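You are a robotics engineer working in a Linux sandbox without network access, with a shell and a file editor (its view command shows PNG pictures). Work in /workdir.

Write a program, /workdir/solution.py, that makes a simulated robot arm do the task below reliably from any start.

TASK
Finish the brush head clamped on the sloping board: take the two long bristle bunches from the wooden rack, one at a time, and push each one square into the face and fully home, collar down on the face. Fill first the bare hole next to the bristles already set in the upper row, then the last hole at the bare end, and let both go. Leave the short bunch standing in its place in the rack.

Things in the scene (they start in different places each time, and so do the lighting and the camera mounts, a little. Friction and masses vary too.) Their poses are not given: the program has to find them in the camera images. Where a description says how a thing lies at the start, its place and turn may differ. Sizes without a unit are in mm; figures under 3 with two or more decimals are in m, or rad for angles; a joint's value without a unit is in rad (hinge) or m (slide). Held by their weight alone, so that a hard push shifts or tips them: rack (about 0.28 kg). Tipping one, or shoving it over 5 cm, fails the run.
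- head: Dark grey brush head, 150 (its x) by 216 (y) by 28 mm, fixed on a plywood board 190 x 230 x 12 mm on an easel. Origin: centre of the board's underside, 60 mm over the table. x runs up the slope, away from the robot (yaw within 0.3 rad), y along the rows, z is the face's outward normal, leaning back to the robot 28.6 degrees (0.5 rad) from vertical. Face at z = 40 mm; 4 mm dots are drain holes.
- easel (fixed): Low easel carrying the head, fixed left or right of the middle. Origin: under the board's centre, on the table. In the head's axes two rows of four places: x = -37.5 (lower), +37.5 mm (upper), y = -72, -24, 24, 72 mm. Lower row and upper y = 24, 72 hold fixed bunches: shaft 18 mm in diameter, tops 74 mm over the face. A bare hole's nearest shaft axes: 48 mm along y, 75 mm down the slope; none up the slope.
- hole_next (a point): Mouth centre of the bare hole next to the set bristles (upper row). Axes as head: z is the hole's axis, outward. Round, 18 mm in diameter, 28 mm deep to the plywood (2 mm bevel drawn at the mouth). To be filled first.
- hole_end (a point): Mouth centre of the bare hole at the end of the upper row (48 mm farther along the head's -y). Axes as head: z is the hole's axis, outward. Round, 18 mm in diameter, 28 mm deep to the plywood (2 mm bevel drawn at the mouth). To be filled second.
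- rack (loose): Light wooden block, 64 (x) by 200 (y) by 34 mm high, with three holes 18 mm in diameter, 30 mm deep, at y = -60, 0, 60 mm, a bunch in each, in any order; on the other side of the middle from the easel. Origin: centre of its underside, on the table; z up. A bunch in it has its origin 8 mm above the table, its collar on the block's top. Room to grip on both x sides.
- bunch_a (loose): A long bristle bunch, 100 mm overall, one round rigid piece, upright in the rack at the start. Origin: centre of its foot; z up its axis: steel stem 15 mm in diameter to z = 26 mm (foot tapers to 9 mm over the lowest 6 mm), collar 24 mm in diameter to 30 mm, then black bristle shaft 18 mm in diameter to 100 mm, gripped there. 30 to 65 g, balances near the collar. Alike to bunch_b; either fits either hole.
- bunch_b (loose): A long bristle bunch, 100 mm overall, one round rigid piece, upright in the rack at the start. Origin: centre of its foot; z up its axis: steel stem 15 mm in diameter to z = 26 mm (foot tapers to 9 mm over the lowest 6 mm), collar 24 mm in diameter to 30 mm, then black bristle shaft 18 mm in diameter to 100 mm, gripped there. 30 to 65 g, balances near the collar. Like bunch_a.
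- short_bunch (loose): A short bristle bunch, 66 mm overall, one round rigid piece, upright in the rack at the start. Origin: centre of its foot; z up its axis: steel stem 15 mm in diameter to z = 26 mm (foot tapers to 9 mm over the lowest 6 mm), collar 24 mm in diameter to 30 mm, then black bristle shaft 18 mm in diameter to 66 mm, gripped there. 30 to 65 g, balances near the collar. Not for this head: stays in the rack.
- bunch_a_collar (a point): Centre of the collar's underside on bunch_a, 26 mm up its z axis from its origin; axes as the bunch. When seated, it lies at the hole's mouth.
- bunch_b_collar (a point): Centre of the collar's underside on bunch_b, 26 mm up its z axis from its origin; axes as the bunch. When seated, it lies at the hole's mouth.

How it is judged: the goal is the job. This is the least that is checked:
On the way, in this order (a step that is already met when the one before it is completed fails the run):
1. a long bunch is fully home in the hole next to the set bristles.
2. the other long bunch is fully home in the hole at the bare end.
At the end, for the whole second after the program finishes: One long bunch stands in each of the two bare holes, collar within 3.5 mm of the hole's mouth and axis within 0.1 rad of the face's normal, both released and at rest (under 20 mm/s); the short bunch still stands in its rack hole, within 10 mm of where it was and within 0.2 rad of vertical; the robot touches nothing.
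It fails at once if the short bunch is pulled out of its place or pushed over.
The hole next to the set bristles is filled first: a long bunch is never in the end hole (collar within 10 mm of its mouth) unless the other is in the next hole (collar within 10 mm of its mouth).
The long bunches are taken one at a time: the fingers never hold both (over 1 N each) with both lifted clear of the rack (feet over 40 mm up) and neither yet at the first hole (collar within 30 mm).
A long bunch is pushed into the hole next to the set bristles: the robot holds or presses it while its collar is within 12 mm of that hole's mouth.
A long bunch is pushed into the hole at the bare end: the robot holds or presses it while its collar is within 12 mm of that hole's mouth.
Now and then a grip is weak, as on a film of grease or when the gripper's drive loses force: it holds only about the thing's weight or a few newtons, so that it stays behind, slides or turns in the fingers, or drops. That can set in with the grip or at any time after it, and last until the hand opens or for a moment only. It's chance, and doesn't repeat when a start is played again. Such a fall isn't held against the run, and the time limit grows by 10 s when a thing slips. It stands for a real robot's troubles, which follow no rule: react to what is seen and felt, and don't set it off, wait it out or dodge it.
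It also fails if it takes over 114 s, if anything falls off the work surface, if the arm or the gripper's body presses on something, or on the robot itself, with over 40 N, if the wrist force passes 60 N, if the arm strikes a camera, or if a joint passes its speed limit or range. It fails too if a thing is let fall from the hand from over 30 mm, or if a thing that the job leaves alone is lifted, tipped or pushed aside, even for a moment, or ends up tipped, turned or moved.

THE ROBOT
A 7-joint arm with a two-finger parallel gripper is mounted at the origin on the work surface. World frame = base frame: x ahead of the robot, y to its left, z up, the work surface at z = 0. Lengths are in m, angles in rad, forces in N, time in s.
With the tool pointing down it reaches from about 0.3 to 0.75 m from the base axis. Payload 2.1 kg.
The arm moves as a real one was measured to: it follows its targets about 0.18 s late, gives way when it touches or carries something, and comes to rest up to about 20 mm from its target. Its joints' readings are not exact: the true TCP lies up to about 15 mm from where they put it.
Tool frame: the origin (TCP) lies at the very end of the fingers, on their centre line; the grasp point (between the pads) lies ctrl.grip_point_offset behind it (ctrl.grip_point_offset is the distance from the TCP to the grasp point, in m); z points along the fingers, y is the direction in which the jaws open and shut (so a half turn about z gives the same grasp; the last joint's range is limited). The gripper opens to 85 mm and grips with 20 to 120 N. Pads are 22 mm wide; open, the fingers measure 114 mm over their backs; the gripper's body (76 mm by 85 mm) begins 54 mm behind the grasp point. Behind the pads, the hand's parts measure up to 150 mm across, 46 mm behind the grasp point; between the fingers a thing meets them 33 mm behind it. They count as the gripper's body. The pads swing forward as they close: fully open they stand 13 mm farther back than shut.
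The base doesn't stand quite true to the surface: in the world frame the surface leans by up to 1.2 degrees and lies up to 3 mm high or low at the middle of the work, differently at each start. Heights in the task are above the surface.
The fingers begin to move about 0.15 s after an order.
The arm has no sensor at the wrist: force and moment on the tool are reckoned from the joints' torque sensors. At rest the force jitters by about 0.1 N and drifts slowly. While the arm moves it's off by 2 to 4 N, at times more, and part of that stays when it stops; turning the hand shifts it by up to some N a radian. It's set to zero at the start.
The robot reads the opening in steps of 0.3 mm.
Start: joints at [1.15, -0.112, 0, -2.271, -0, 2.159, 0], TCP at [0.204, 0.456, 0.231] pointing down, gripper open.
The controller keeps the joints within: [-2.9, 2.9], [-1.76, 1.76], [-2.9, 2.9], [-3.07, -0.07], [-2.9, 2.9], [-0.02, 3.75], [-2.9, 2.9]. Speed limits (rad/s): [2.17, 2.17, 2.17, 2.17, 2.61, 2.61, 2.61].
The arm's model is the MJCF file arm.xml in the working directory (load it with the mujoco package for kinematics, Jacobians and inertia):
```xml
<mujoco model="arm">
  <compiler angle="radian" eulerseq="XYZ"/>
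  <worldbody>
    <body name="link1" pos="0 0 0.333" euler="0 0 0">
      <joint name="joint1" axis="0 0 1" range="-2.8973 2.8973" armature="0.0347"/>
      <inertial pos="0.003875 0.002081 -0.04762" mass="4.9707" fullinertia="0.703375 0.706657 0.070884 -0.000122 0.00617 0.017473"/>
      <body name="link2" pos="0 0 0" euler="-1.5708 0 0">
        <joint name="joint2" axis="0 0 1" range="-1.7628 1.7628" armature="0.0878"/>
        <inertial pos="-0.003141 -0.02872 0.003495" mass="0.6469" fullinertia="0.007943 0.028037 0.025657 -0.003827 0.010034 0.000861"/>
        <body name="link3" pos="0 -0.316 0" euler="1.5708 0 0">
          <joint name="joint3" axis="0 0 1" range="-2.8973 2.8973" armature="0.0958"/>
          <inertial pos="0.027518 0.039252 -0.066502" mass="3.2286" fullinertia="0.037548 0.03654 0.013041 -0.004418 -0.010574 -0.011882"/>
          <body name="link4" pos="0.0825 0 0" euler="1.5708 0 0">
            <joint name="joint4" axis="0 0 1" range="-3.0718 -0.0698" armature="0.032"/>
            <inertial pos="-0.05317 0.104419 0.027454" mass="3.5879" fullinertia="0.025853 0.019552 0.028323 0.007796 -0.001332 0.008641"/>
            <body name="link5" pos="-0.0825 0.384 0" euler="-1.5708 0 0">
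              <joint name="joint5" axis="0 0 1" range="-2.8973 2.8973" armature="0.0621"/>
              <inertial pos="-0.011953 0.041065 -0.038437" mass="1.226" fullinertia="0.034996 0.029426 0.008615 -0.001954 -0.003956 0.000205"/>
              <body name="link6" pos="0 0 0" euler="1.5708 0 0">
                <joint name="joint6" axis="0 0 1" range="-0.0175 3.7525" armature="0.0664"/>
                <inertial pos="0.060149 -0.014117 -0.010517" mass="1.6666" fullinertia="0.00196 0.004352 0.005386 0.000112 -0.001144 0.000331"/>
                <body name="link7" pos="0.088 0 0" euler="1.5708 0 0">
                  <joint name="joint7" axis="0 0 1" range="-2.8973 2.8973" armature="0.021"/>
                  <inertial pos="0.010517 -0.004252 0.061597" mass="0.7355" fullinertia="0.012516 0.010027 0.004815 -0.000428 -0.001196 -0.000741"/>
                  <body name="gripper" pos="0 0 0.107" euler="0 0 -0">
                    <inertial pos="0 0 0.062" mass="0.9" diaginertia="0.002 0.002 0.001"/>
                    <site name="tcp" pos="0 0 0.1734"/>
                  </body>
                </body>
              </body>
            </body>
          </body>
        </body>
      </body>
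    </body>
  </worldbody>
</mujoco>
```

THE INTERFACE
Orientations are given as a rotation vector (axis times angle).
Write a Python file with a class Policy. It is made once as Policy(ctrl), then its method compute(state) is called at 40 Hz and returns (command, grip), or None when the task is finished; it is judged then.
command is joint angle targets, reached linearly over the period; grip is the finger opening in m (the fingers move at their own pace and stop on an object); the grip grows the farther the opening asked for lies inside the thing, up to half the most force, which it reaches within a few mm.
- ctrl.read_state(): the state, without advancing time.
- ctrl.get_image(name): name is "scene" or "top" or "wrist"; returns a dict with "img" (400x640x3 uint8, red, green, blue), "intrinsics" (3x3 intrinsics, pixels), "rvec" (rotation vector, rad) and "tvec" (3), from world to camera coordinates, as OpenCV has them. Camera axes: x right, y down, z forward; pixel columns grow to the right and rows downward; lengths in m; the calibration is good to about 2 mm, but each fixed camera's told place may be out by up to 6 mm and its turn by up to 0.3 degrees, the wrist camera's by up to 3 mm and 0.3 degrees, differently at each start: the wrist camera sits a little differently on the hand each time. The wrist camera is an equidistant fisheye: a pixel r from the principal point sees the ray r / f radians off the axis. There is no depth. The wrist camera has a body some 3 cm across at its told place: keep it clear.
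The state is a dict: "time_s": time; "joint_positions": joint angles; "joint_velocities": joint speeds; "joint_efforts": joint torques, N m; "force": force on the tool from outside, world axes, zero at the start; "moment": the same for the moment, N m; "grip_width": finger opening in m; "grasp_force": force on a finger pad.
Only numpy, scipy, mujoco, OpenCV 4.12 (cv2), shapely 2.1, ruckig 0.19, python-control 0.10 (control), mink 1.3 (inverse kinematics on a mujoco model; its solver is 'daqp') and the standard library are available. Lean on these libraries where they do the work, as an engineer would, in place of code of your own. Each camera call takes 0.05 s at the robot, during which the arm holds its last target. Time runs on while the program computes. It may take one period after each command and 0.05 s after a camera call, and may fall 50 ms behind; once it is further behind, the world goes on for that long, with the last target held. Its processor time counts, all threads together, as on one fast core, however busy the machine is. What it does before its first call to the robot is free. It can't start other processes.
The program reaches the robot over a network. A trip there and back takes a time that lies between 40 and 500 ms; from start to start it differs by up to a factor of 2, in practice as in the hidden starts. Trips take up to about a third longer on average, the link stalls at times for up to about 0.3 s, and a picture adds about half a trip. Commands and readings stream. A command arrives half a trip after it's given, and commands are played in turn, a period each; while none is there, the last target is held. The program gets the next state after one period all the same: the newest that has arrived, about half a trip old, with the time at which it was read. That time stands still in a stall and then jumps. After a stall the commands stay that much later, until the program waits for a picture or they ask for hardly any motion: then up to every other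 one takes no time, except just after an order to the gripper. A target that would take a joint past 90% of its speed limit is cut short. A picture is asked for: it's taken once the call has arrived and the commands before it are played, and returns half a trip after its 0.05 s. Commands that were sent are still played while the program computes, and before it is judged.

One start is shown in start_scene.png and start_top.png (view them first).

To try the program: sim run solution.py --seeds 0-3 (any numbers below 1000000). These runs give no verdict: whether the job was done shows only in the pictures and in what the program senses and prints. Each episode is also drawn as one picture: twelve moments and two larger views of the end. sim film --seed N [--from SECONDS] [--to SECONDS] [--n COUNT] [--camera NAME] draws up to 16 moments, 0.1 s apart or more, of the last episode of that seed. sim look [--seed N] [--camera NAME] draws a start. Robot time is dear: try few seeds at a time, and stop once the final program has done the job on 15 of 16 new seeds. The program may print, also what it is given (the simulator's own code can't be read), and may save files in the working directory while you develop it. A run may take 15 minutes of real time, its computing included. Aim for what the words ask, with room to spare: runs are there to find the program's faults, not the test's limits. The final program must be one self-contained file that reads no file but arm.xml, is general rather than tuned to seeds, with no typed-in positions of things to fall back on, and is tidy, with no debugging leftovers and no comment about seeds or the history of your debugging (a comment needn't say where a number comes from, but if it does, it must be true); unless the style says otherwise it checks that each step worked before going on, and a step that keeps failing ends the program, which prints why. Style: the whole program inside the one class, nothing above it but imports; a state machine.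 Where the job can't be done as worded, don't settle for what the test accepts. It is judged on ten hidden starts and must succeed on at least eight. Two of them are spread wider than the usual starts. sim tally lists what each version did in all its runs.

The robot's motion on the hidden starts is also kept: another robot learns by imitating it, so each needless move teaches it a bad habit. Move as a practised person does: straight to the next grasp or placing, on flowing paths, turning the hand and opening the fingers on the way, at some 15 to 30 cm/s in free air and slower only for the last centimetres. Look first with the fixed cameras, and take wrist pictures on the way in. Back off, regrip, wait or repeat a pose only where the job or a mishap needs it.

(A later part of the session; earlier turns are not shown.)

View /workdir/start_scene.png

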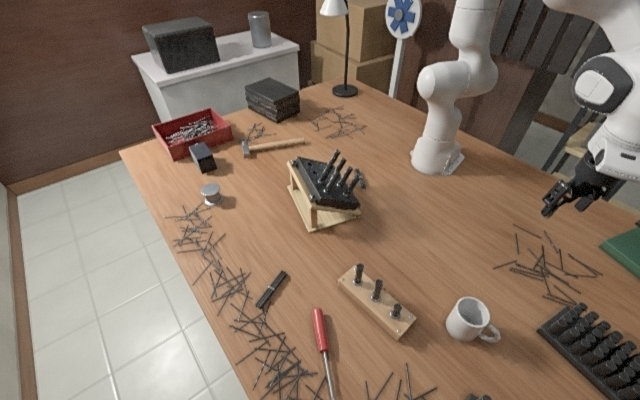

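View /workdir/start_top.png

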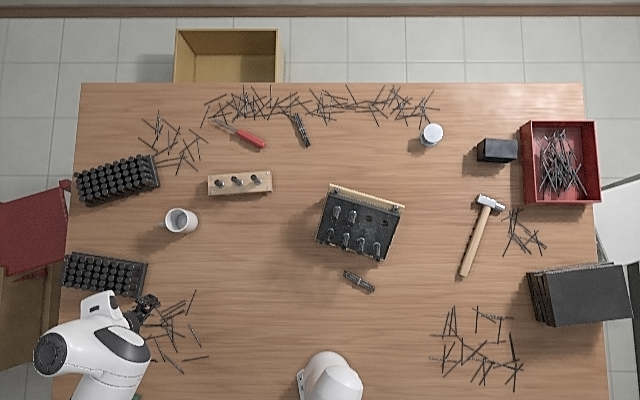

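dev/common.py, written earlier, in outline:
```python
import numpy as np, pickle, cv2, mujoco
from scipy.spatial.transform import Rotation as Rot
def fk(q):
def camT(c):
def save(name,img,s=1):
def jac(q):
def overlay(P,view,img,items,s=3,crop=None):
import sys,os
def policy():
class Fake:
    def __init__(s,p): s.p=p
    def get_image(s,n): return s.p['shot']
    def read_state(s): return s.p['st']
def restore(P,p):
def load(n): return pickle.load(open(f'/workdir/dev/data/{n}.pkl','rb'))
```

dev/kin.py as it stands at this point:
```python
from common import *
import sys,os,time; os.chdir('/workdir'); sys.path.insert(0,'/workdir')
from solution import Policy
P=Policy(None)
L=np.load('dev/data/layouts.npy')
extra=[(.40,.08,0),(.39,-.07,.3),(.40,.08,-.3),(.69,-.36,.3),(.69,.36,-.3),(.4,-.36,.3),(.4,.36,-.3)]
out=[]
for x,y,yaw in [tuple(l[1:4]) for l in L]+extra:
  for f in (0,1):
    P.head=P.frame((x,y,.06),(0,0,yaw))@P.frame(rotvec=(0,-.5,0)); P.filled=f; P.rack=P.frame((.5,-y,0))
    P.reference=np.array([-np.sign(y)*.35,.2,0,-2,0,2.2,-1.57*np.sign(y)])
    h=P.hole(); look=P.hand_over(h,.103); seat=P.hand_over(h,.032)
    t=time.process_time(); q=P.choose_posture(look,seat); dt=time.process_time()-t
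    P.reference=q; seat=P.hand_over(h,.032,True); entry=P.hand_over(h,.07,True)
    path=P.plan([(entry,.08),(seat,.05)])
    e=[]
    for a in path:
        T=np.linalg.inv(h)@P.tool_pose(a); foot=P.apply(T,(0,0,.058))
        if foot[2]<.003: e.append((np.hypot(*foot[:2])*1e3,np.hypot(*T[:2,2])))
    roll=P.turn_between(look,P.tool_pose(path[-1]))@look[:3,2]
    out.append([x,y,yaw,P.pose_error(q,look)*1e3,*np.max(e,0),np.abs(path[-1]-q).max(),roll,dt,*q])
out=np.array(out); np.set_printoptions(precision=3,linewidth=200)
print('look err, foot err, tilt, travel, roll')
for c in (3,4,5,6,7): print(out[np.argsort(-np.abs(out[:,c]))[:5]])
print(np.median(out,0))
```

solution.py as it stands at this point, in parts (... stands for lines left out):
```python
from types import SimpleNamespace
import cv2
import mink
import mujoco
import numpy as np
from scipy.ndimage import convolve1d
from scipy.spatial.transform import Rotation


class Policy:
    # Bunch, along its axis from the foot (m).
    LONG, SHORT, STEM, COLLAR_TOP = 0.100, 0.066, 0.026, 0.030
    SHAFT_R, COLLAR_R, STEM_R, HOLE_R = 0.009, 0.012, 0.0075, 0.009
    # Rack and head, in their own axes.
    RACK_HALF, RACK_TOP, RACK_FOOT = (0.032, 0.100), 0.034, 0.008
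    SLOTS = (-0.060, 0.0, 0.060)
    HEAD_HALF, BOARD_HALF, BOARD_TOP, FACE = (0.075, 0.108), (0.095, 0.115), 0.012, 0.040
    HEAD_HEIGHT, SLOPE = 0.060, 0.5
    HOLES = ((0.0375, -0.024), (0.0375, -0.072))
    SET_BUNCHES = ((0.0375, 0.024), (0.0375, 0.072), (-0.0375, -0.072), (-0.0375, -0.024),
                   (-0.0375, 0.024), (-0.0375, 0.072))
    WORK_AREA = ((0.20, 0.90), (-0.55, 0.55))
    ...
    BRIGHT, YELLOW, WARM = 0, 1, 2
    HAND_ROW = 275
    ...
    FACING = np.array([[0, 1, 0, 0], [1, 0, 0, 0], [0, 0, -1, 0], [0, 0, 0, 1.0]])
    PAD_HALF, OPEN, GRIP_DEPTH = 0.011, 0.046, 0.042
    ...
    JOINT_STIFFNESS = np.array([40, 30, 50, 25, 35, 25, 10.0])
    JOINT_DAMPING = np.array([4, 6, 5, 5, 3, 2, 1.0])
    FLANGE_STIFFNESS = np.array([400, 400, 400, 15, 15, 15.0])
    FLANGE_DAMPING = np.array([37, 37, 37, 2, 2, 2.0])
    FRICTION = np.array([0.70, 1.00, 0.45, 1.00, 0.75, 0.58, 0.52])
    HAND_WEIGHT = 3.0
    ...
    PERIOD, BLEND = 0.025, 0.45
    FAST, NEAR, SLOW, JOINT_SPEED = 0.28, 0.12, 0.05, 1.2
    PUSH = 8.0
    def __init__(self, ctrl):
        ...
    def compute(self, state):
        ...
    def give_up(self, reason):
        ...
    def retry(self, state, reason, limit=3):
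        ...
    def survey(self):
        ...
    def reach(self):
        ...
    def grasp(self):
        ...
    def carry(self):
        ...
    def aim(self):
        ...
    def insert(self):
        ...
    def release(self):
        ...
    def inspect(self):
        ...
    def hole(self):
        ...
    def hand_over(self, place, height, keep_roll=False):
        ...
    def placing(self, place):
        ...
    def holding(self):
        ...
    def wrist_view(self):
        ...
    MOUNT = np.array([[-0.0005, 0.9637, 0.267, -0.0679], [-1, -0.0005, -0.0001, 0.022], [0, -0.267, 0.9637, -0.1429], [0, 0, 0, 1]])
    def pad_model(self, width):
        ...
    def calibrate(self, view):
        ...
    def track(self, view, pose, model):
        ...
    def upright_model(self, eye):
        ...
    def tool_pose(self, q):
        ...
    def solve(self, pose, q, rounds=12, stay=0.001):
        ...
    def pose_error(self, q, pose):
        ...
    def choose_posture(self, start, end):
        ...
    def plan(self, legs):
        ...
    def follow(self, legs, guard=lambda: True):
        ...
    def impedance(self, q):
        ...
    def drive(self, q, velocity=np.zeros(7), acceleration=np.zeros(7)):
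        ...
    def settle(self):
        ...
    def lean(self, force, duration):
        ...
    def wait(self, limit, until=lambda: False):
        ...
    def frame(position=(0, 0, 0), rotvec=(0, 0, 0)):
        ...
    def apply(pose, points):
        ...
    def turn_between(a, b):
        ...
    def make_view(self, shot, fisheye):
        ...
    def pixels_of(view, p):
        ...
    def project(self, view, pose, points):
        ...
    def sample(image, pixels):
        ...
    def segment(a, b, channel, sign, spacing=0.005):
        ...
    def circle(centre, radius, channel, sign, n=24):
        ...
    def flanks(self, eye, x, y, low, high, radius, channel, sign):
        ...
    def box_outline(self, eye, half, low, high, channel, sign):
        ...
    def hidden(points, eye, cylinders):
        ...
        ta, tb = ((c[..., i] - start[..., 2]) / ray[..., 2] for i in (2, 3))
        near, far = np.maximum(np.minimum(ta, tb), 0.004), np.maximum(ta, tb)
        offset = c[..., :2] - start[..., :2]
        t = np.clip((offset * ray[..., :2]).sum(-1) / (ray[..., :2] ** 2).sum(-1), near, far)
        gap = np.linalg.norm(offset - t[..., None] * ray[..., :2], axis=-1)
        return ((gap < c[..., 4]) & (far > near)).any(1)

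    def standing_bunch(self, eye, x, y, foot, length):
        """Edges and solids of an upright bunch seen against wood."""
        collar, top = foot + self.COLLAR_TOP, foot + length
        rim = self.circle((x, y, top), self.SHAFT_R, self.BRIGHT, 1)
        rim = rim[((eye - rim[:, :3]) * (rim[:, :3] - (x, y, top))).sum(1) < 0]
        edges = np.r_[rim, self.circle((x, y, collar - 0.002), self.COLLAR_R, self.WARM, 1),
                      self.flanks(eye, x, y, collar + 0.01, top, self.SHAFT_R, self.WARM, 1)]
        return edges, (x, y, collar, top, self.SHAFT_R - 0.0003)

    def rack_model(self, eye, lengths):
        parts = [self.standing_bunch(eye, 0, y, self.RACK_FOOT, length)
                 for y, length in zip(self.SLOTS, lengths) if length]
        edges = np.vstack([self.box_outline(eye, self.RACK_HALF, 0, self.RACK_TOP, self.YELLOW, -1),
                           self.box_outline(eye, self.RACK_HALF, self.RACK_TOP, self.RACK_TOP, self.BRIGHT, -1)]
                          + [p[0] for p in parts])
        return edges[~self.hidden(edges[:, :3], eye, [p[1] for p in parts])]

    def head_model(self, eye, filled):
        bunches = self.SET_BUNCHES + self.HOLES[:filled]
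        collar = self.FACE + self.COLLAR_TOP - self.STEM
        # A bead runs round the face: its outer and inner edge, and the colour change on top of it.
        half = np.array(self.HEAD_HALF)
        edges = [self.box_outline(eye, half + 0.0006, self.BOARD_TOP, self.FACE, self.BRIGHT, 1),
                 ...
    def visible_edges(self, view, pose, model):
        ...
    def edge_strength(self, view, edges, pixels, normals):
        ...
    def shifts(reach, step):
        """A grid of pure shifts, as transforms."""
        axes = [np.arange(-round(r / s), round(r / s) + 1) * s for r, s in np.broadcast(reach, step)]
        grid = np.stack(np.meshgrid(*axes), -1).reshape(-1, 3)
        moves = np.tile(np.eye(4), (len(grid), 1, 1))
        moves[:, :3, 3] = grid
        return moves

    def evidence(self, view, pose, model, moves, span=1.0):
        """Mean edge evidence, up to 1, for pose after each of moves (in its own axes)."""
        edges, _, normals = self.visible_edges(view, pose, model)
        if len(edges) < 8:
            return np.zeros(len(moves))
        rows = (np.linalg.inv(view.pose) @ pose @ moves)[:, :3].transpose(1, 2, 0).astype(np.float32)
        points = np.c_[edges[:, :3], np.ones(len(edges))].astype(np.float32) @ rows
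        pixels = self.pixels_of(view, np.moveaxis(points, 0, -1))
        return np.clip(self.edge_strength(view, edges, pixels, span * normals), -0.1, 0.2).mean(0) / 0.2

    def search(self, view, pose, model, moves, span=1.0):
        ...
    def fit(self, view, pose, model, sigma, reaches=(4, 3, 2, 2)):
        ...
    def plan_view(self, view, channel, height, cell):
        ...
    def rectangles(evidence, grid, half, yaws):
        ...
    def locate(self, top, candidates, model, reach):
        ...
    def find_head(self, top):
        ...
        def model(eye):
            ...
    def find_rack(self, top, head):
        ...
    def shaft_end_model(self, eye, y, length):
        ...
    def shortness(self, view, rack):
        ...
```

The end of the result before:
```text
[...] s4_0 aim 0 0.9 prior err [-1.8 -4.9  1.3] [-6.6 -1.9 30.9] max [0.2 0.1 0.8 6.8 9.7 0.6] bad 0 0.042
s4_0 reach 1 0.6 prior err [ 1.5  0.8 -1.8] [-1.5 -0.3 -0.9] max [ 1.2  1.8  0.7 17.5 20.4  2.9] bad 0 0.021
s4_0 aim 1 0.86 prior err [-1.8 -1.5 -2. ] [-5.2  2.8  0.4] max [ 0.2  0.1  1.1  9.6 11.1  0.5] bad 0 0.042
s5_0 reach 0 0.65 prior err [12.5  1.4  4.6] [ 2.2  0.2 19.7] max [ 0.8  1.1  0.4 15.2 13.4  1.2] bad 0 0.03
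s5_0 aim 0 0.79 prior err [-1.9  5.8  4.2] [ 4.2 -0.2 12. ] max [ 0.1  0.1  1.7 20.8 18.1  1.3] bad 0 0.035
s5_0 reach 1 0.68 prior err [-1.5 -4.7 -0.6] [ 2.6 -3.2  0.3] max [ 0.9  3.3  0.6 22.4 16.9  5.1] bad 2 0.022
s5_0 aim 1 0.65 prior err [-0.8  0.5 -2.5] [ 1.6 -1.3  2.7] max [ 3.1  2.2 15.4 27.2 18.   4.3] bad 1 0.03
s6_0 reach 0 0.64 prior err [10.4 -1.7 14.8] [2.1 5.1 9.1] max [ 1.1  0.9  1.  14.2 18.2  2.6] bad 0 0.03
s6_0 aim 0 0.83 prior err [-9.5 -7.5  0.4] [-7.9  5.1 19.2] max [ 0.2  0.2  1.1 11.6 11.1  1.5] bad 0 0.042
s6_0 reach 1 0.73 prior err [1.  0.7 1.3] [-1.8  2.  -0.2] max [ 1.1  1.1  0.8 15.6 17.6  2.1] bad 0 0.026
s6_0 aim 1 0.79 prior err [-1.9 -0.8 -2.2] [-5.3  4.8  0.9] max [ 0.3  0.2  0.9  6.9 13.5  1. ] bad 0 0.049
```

```bash
cd /workdir/dev; cat > a.py <<'E'
from common import *
P=policy(); np.set_printoptions(precision=1)
outs=[]
for name in ('s5_0','s3_0','s4_0'):
    d=load(name); x=None
    for i,p in enumerate(d['pics']):
        if p['name']!='wrist' or p['state']!='reach': continue
        restore(P,p); P.mount_error=d['pics'][-1]['vars']['mount_error']; v=P.wrist_view()
        m=lambda e:P.rack_model(e,P.lengths)
        x,sh=P.track(v,P.rack,m)
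        b,_=P.fit(v,x@P.frame((0,P.SLOTS[P.slot],.008)),P.upright_model,(.001,.001,0,0,0,0),(3,2))
        print(name,P.slot,(np.linalg.inv(x)@b)[:3,3]*1e3)
        outs.append(overlay(P,v,p['shot']['img'],[(x,m,(0,255,0))]+([(P.rack,m,(0,0,255))] if P.filled else []),3,(0,300,270,400)))
save('m',np.hstack(outs))
E
python a.py
```

View /workdir/dev/m.png

```text
s5_0 2 [ 0.1 59.8  8. ]
s5_0 0 [ -0. -60.   8.]
s3_0 2 [-0.3 60.1  8. ]
s3_0 0 [ -1.  -59.8   8. ]
s4_0 1 [ 0.2 -0.2  8. ]
s4_0 2 [ 0.2 59.1  8. ]
```

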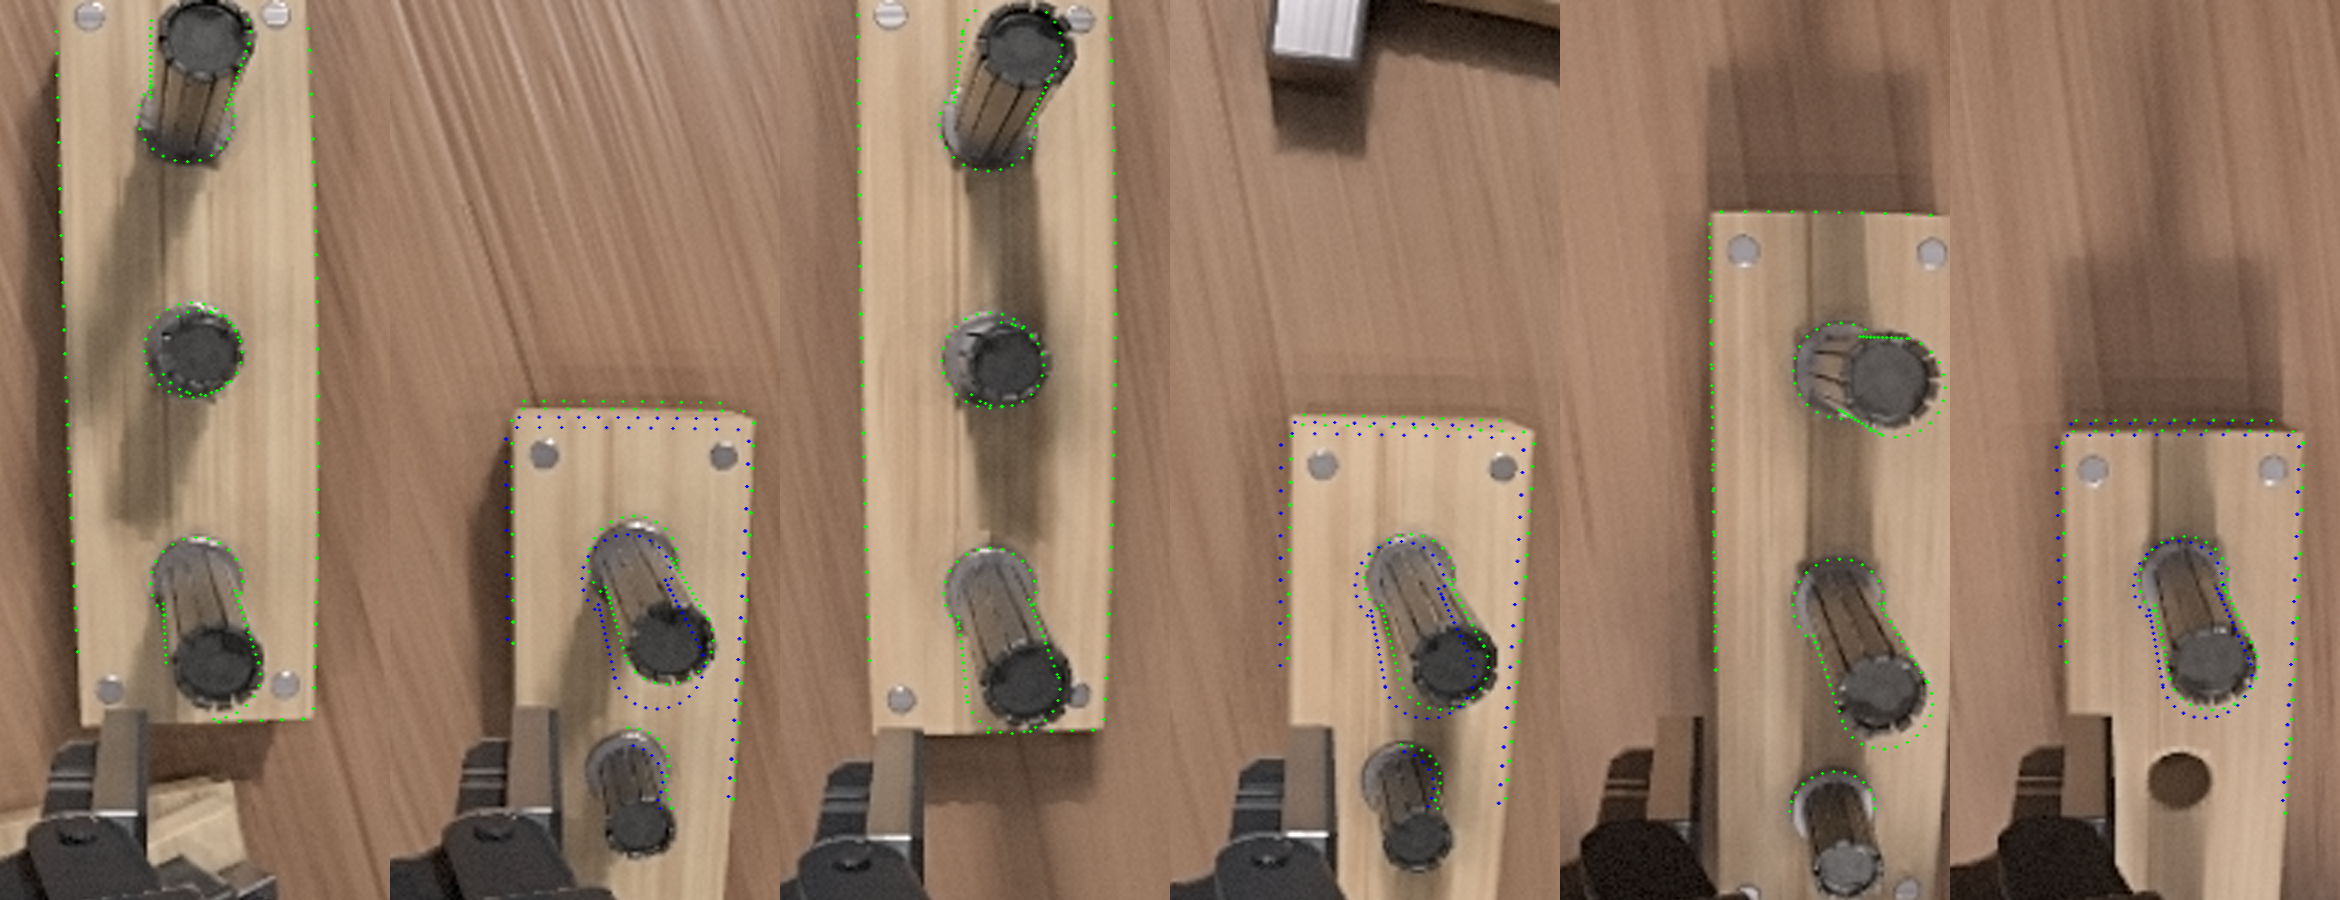

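```bash
cd /workdir/dev; cat > a.py <<'E'
from common import *
P=policy(); np.set_printoptions(precision=1)
def mk(dz,r,rc):
    def sb(eye,x,y,foot,length):
        collar,top=foot+.03,foot+length
        e=np.r_[P.circle((x,y,top+dz),r,0,1,40),P.circle((x,y,collar-.002),rc,2,1),P.flanks(eye,x,y,collar+.02,top-.003,.009,0,1)]
        return e,(x,y,collar,top-.004,.0085)
    return sb
D_=[load(f's{n}_0') for n in range(7)]
def run(show=False):
    S=[];outs=[];dif=[]
    for d in D_:
        xs=[]
        for p in d['pics']:
            if p['name']!='wrist' or p['state']!='reach': continue
            restore(P,p); P.mount_error=d['pics'][-1]['vars']['mount_error']; v=P.wrist_view()
            m=lambda e:P.rack_model(e,P.lengths)
            x,sh=P.track(v,P.rack,m); x,sh=P.fit(v,x,m,(.01,.01,.01,.02,.02,.02),(4,3,2,2)); S.append(sh); xs.append(x)
            if show:
                b,s2=P.fit(v,x@P.frame((0,P.SLOTS[P.slot],.008)),P.upright_model,(.001,.001,0,0,0,0),(3,2))
                print(round(sh,2),round(s2,2),(np.linalg.inv(x)@b)[:3,3]*1e3,x[:2,2]*1e3,(x[2,3]-P.rack[2,3])*1e3)
                outs.append(overlay(P,v,p['shot']['img'],[(x,m,(0,255,0))],2,(0,290,270,400)))
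        dif.append((np.linalg.inv(xs[0])@xs[1])[:3,3]*1e3)
    if show: save('m',np.vstack([np.hstack(outs[::2]),np.hstack(outs[1::2])]))
    return np.mean(S),np.mean(dif,0),np.std(dif,0)
for a in [(0,.009,.012),(-.002,.009,.012),(-.002,.0085,.012),(0,.0085,.012),(-.002,.009,.0115),(0,.0085,.0115),(-.001,.0088,.0117),(-.004,.009,.0115)]:
    P.standing_bunch=mk(*a); print(a,run())
P.standing_bunch=mk(-.001,.0088,.0117); run(True)
E
python a.py
```

View /workdir/dev/m.png

```text
(0, 0.009, 0.012) (np.float64(0.7528110689383677), array([-0.1, -0.6,  0.9]), array([1.5, 1.4, 1.3]))
(-0.002, 0.009, 0.012) (np.float64(0.7875076712831476), array([-0.2, -0.7,  0.7]), array([1.6, 1.4, 0.8]))
(-0.002, 0.0085, 0.012) (np.float64(0.755488772334051), array([-0.1, -0.6,  0.7]), array([1.4, 1.4, 0.9]))
(0, 0.0085, 0.012) (np.float64(0.746688232715022), array([-0. , -0.6,  1. ]), array([1.2, 1.5, 1. ]))
(-0.002, 0.009, 0.0115) (np.float64(0.8065119491639748), array([-0.2, -0.7,  0.8]), array([1.6, 1.3, 0.7]))
(0, 0.0085, 0.0115) (np.float64(0.7699188952667237), array([-0.1, -0.8,  1.3]), array([1.2, 1.3, 0.8]))
(-0.001, 0.0088, 0.0117) (np.float64(0.7915657462339388), array([-0.2, -0.7,  1.1]), array([1.5, 1.3, 0.9]))
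(-0.004, 0.009, 0.0115) (np.float64(0.8207037838511161), array([-0.2, -0.7,  0.3]), array([1.5, 1.3, 0.7]))
0.8 0.47 [ 0.2 -0.2  8. ] [-18.7  -4. ] 14.01577542263368
0.86 0.85 [ 0.1 59.9  8. ] [-18.1  10.7] 0.785521562340524
0.81 0.77 [-0.  -0.1  8. ] [-1.4  8.5] 8.003092033553715
0.83 0.76 [ -0.1 -60.    8. ] [-0.5 -4.2] 2.8612730438964293
0.79 0.43 [  0.2 -60.1   8. ] [-26.  -7.] 12.717009076872516
0.82 0.67 [-0.   0.2  8. ] [-26.2  -4.7] 0.1533440755072911
0.75 0.75 [-0.  59.7  8. ] [-41.2   8.9] 6.017393592554607
0.66 0.49 [  0.1 -59.9   8. ] [ 1.6 -2. ] 0.8666688799323155
0.81 0.53 [-0.1  0.4  8. ] [-10.6  14.1] 9.34879007562646
0.82 0.77 [ 0.  59.9  8. ] [-11.6  20.9] -0.3553480702124523
0.75 0.64 [ 0.1 59.4  8. ] [-14.   -6.4] 3.721160288300975
0.72 0.61 [  0. -60.   8.] [-17.1 -14.2] -0.6623190106633298
0.8 0.56 [  0.3 -59.6   8. ] [-11.   -3.5] 14.045029493745892
0.85 0.84 [0.  0.3 8. ] [-11.1   4.7] 0.8287031357918883
```

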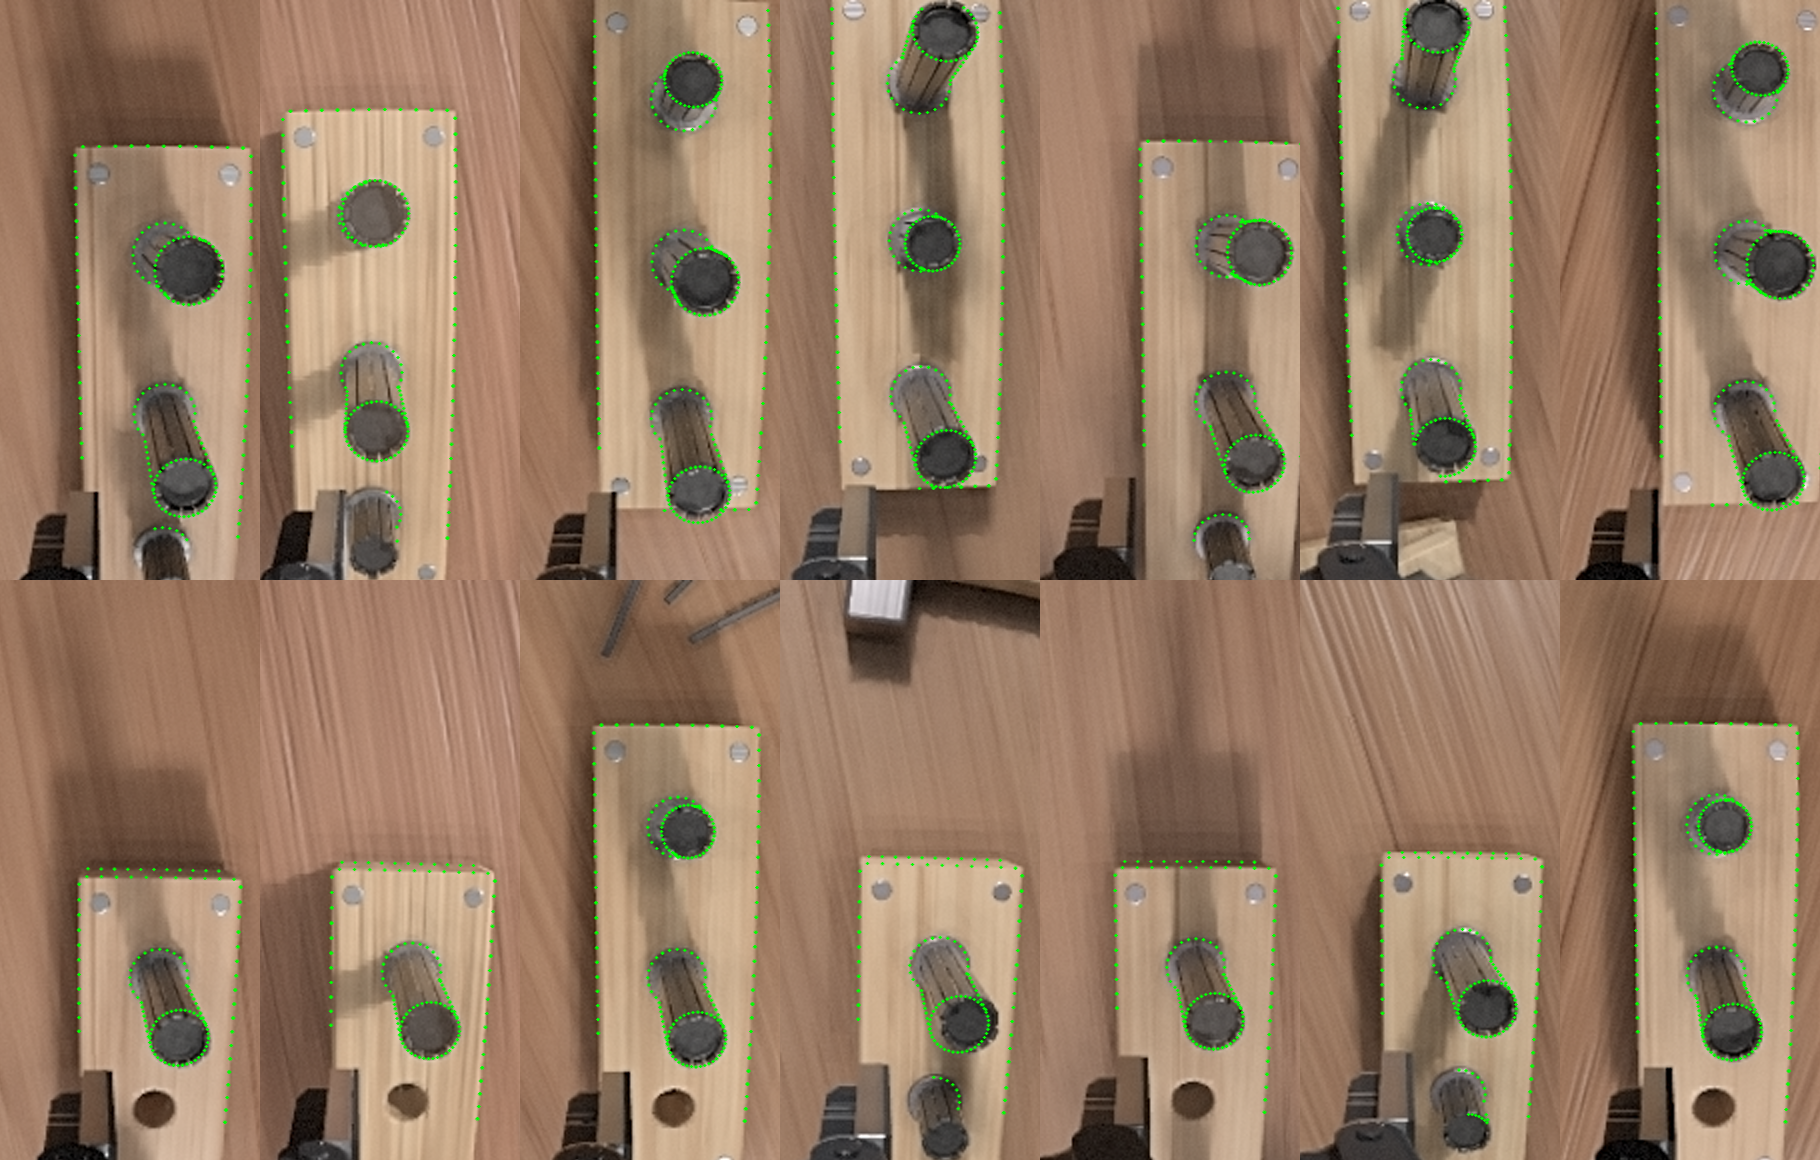

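```bash
cd /workdir; python - <<'E'
s=open('solution.py').read()
def rep(a,b):
    global s
    assert a in s,a
    s=s.replace(a,b)
def between(a,b,new):
    global s
    i=s.index(a); j=s.index(b,i); s=s[:i]+new+s[j:]
between('    def standing_bunch','    def rack_model','''    def standing_bunch(self, eye, x, y, foot, length):
        """Edges and solid of an upright bunch seen against wood."""
        collar, top = foot + self.COLLAR_TOP, foot + length - self.RAGGED
        edges = np.r_[self.circle((x, y, top), self.SHAFT_R, self.BRIGHT, 1, 40),
                      self.circle((x, y, collar - 0.002), self.COLLAR_R - 0.0005, self.WARM, 1),
                      self.flanks(eye, x, y, collar + 0.02, top, self.SHAFT_R, self.BRIGHT, 1)]
        return edges, (x, y, collar, top - 0.001, self.SHAFT_R - 0.0005)

    def held_model(self, eye):
        """Edges of a bunch in the hand, whatever lies behind it."""
        top = self.LONG - self.RAGGED
        edges = np.r_[self.circle((0, 0, self.COLLAR_TOP), self.COLLAR_R, self.BRIGHT, 0, 56),
                      self.circle((0, 0, self.COLLAR_TOP), self.SHAFT_R, self.BRIGHT, 1, 32),
                      self.circle((0, 0, top), self.SHAFT_R, self.BRIGHT, 0, 32),
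                      self.flanks(eye, 0, 0, self.COLLAR_TOP + 0.003, top, self.SHAFT_R, self.BRIGHT, 0)]
        return edges[~self.hidden(edges[:, :3], eye, [(0, 0, self.COLLAR_TOP, top - 0.001, self.SHAFT_R - 0.0003)])]

''')
rep("    # Rack and head, in","    RAGGED = 0.003  # the bristles' outline ends this far below their tips\n    # Rack and head, in")
rep('''    def evidence(''','''    def turns(self, pivot, rotvecs):
        """Turns about a pivot, as transforms."""
        return np.array([self.frame(pivot, r) @ self.frame(-np.array(pivot)) for r in rotvecs])

    def evidence(''')
open('solution.py','w').write(s)
E
cd dev; cat > a.py <<'E'
from common import *
import time
P=policy(); np.set_printoptions(precision=2)
outs=[]
for n in range(7):
    d=load(f's{n}_0'); h0=None
    for i,p in enumerate(d['pics']):
        if p['state'] in('aim','insert'):
            restore(P,p); v=P.wrist_view(); v.rows=330
            v.hand=[(0,s*(.009+.004),-.1,0,.006) for s in(1,-1)]
            B=v.tool@P.frame(P.in_hand[:3,3],(0,np.pi,0))
            th=np.arange(-.4,.41,.025); t=time.process_time()
            sh=P.shifts((.002,.001,.026),(.001,.001,.002))@P.frame((0,0,-.014))
            mv=(P.turns((0,0,.075),[(0,a,0) for a in th])[:,None]@sh).reshape(-1,4,4)
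            sc=P.evidence(v,B,P.held_model,mv); t=time.process_time()-t
            TH=np.repeat(th,len(sh)); DZ=np.tile(sh[:,2,3],len(th)); k=sc.argmax()
            far=(np.abs(TH)>.08)|(np.abs(DZ)>.008); kf=np.where(far,sc,0).argmax()
            print(n,p['state'],'best %.2f th %.3f dz %.0f foot'%(sc[k],TH[k],DZ[k]*1e3),mv[k][:3,3]*1e3,' far %.2f th %.3f dz %.0f'%(sc[kf],TH[kf],DZ[kf]*1e3),round(t,2))
            outs.append(overlay(P,v,p['shot']['img'],[(B@mv[k],P.held_model,(0,255,0))],2,(185,325,295,425)))
save('m',np.vstack([np.hstack(outs[i::4]) for i in range(4)]))
E
OMP_NUM_THREADS=1 python a.py
cat > kin.py <<'E'
from common import *
import time
P=policy()
L=np.load('data/layouts.npy')
extra=[(.40,.08,0),(.39,-.07,.3),(.40,.08,-.3),(.69,-.36,.3),(.69,.36,-.3),(.4,-.36,.3),(.4,.36,-.3)]
out=[]
for x,y,yaw in [tuple(l[1:4]) for l in L]+extra:
  for f in (0,1):
    P.head=P.frame((x,y,.06),(0,0,yaw))@P.frame(rotvec=(0,-.5,0)); P.filled=f; P.rack=P.frame((.5,-y,0))
    P.reference=np.array([-np.sign(y)*.35,.2,0,-2,0,2.2,-1.57*np.sign(y)])
    h=P.hole(); look=P.hand_over(h,.103); seat=P.hand_over(h,.032)
    t=time.process_time(); q=P.choose_posture(look,seat); dt=time.process_time()-t
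    P.reference=q; h=h@P.frame(np.random.default_rng(0).normal(0,.003,3),(.005,.005,0)); seat=P.hand_over(h,.032,True); entry=P.hand_over(h,.07,True)
    path=P.plan([(entry,.08),(seat,.05)])
    e=[];z=[]
    for a in path:
        T=np.linalg.inv(h)@P.tool_pose(a); foot=P.apply(T,(0,0,.058)); z.append(foot[2])
        if foot[2]<.003: e.append((np.hypot(*foot[:2])*1e3,np.hypot(*T[:2,2])))
    k=np.argmax(np.array(z)<-.014); dq=path[-1]-path[k]; stiff=dq@P.impedance(q)[0]@dq/(z[-1]-z[k])**2
    out.append([x,y,yaw,P.pose_error(q,look)*1e3,*np.max(e,0),np.abs(path[-1]-q).max(),stiff/1e3,dt,*q])
out=np.array(out); np.set_printoptions(precision=3,linewidth=200)
print('look err, foot err, tilt, travel, stiffness')
for c in (4,5,7): print(out[np.argsort(-np.abs(out[:,c]))[:5]])
print(np.percentile(out[:,3:9],[50,80,95],axis=0))
E
OMP_NUM_THREADS=1 python kin.py
```

```text
0 aim best 0.64 th 0.100 dz 0 foot [-6.49 -1.    0.27]  far 0.64 th 0.100 dz 0 0.08
0 insert best 0.87 th 0.025 dz -4 foot [-0.98  1.   -4.  ]  far 0.79 th 0.000 dz -10 0.05
0 aim best 0.63 th 0.050 dz 2 foot [-1.65 -1.    1.99]  far 0.61 th 0.100 dz 2 0.05
0 insert best 0.82 th -0.025 dz -2 foot [-0.07  1.   -2.03]  far 0.72 th 0.125 dz -36 0.05
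1 aim best 0.71 th 0.000 dz 0 foot [-0.  0.  0.]  far 0.66 th 0.050 dz -10 0.06
1 insert best 0.84 th 0.000 dz 0 foot [-0.  0.  0.]  far 0.72 th 0.050 dz -10 0.05
1 aim best 0.73 th -0.025 dz -2 foot [-0.07  0.   -2.03]  far 0.66 th 0.050 dz -10 0.06
1 insert best 0.86 th 0.000 dz -2 foot [-1.  0. -2.]  far 0.82 th 0.050 dz -10 0.05
2 aim best 0.73 th 0.025 dz -6 foot [-2.02  0.   -5.97]  far 0.67 th 0.125 dz -20 0.06
2 insert best 0.91 th 0.025 dz -6 foot [-2.02  0.   -5.97]  far 0.86 th 0.000 dz -10 0.05
2 aim best 0.77 th -0.050 dz -4 foot [ 1.95  0.   -4.  ]  far 0.75 th 0.000 dz -10 0.05
2 insert best 0.94 th -0.050 dz -4 foot [ 1.95  0.   -4.  ]  far 0.90 th 0.050 dz -12 0.05
3 aim best 0.68 th -0.025 dz 0 foot [ 0.88  1.   -0.  ]  far 0.65 th 0.075 dz -22 0.06
3 insert best 0.77 th -0.025 dz 2 foot [-0.17  0.    1.97]  far 0.69 th 0.025 dz 10 0.05
3 aim best 0.62 th 0.000 dz 2 foot [-1.  1.  2.]  far 0.58 th 0.100 dz -12 0.05
3 insert best 0.72 th 0.050 dz -2 foot [-3.85  0.   -1.9 ]  far 0.71 th 0.100 dz -8 0.05
4 aim best 0.62 th 0.025 dz -8 foot [-2.07 -1.   -7.97]  far 0.58 th 0.050 dz -10 0.05
4 insert best 0.87 th 0.025 dz -8 foot [-2.07 -1.   -7.97]  far 0.85 th 0.050 dz -10 0.06
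4 aim best 0.75 th -0.025 dz 2 foot [2.82 0.   2.05]  far 0.68 th 0.000 dz -10 0.06
4 insert best 0.89 th -0.025 dz -8 foot [ 0.08 -1.   -8.02]  far 0.82 th 0.000 dz -10 0.06
5 aim best 0.61 th 0.000 dz -6 foot [-2.  0. -6.]  far 0.54 th 0.100 dz -20 0.06
5 insert best 0.78 th 0.000 dz -6 foot [-2.  0. -6.]  far 0.67 th 0.050 dz -12 0.06
5 aim best 0.57 th 0.050 dz -2 foot [-3.85  1.   -1.9 ]  far 0.54 th 0.125 dz -26 0.06
5 insert best 0.71 th 0.000 dz -4 foot [-2.  0. -4.]  far 0.68 th 0.100 dz -6 0.06
6 aim best 0.69 th 0.025 dz 0 foot [ 0.12  0.   -0.03]  far 0.67 th -0.175 dz 12 0.06
6 insert best 0.83 th 0.025 dz -2 foot [ 0.07  0.   -2.03]  far 0.77 th 0.000 dz -10 0.07
6 aim best 0.76 th -0.025 dz -6 foot [ 1.03  0.   -6.  ]  far 0.72 th 0.050 dz -12 0.06
6 insert best 0.91 th -0.025 dz -2 foot [ 1.92  0.   -1.98]  far 0.87 th -0.025 dz -10 0.06
look err, foot err, tilt, travel, stiffness
[[ 0.441  0.045  0.271  0.515  0.512  0.001  0.347  9.053  0.008  0.058 -0.611 -0.037 -3.002  0.353  2.858 -2.132]
 [ 0.4    0.08  -0.3    9.209  0.482  0.038  0.323 10.769  0.005 -0.772 -1.693  1.185 -3.002  1.332  1.83  -1.911]
 [ 0.478 -0.125 -0.27   0.367  0.453  0.001  0.363 12.069  0.008 -0.162 -0.433 -0.327 -2.876 -0.163  2.951  1.505]
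 [ 0.476  0.166 -0.011  0.376  0.447  0.001  0.321 11.021  0.008 -0.066 -0.488  0.375 -2.909  0.107  2.928 -1.355]
 [ 0.439  0.176 -0.001  0.375  0.429  0.001  0.35   9.744  0.008  0.063 -0.567  0.428 -2.944  0.011  2.869 -1.106]]
[[ 0.4    0.08  -0.3    9.209  0.482  0.038  0.323 10.769  0.005 -0.772 -1.693  1.185 -3.002  1.332  1.83  -1.911]
 [ 0.4    0.08   0.    34.269  0.265  0.01   0.429  2.999  0.005 -0.713 -1.003  0.975 -3.002  1.239  2.411 -2.411]
 [ 0.478 -0.125 -0.27   0.367  0.453  0.001  0.363 12.069  0.008 -0.162 -0.433 -0.327 -2.876 -0.163  2.951  1.505]
 [ 0.47   0.197  0.265  0.353  0.343  0.001  0.29   6.506  0.008  0.131 -0.401  0.293 -2.854  0.2    2.96  -1.598]
 [ 0.441  0.045  0.271  0.515  0.512  0.001  0.347  9.053  0.008  0.058 -0.611 -0.037 -3.002  0.353  2.858 -2.132]]
[[ 0.478 -0.125 -0.27   0.367  0.453  0.001  0.363 12.069  0.008 -0.162 -0.433 -0.327 -2.876 -0.163  2.951  1.505]
 [ 0.476  0.166 -0.011  0.376  0.447  0.001  0.321 11.021  0.008 -0.066 -0.488  0.375 -2.909  0.107  2.928 -1.355]
 [ 0.4    0.08  -0.3    9.209  0.482  0.038  0.323 10.769  0.005 -0.772 -1.693  1.185 -3.002  1.332  1.83  -1.911]
 [ 0.431  0.2   -0.022  0.39   0.405  0.001  0.38  10.131  0.008  0.106 -0.559  0.446 -2.924 -0.087  2.839 -0.938]
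 [ 0.439  0.176 -0.001  0.375  0.429  0.001  0.35   9.744  0.008  0.063 -0.567  0.428 -2.944  0.011  2.869 -1.106]]
[[0.116 0.079 0.    0.219 1.225 0.008]
 [0.297 0.174 0.    0.313 2.807 0.008]
 [0.436 0.395 0.001 0.356 6.805 0.009]]
```

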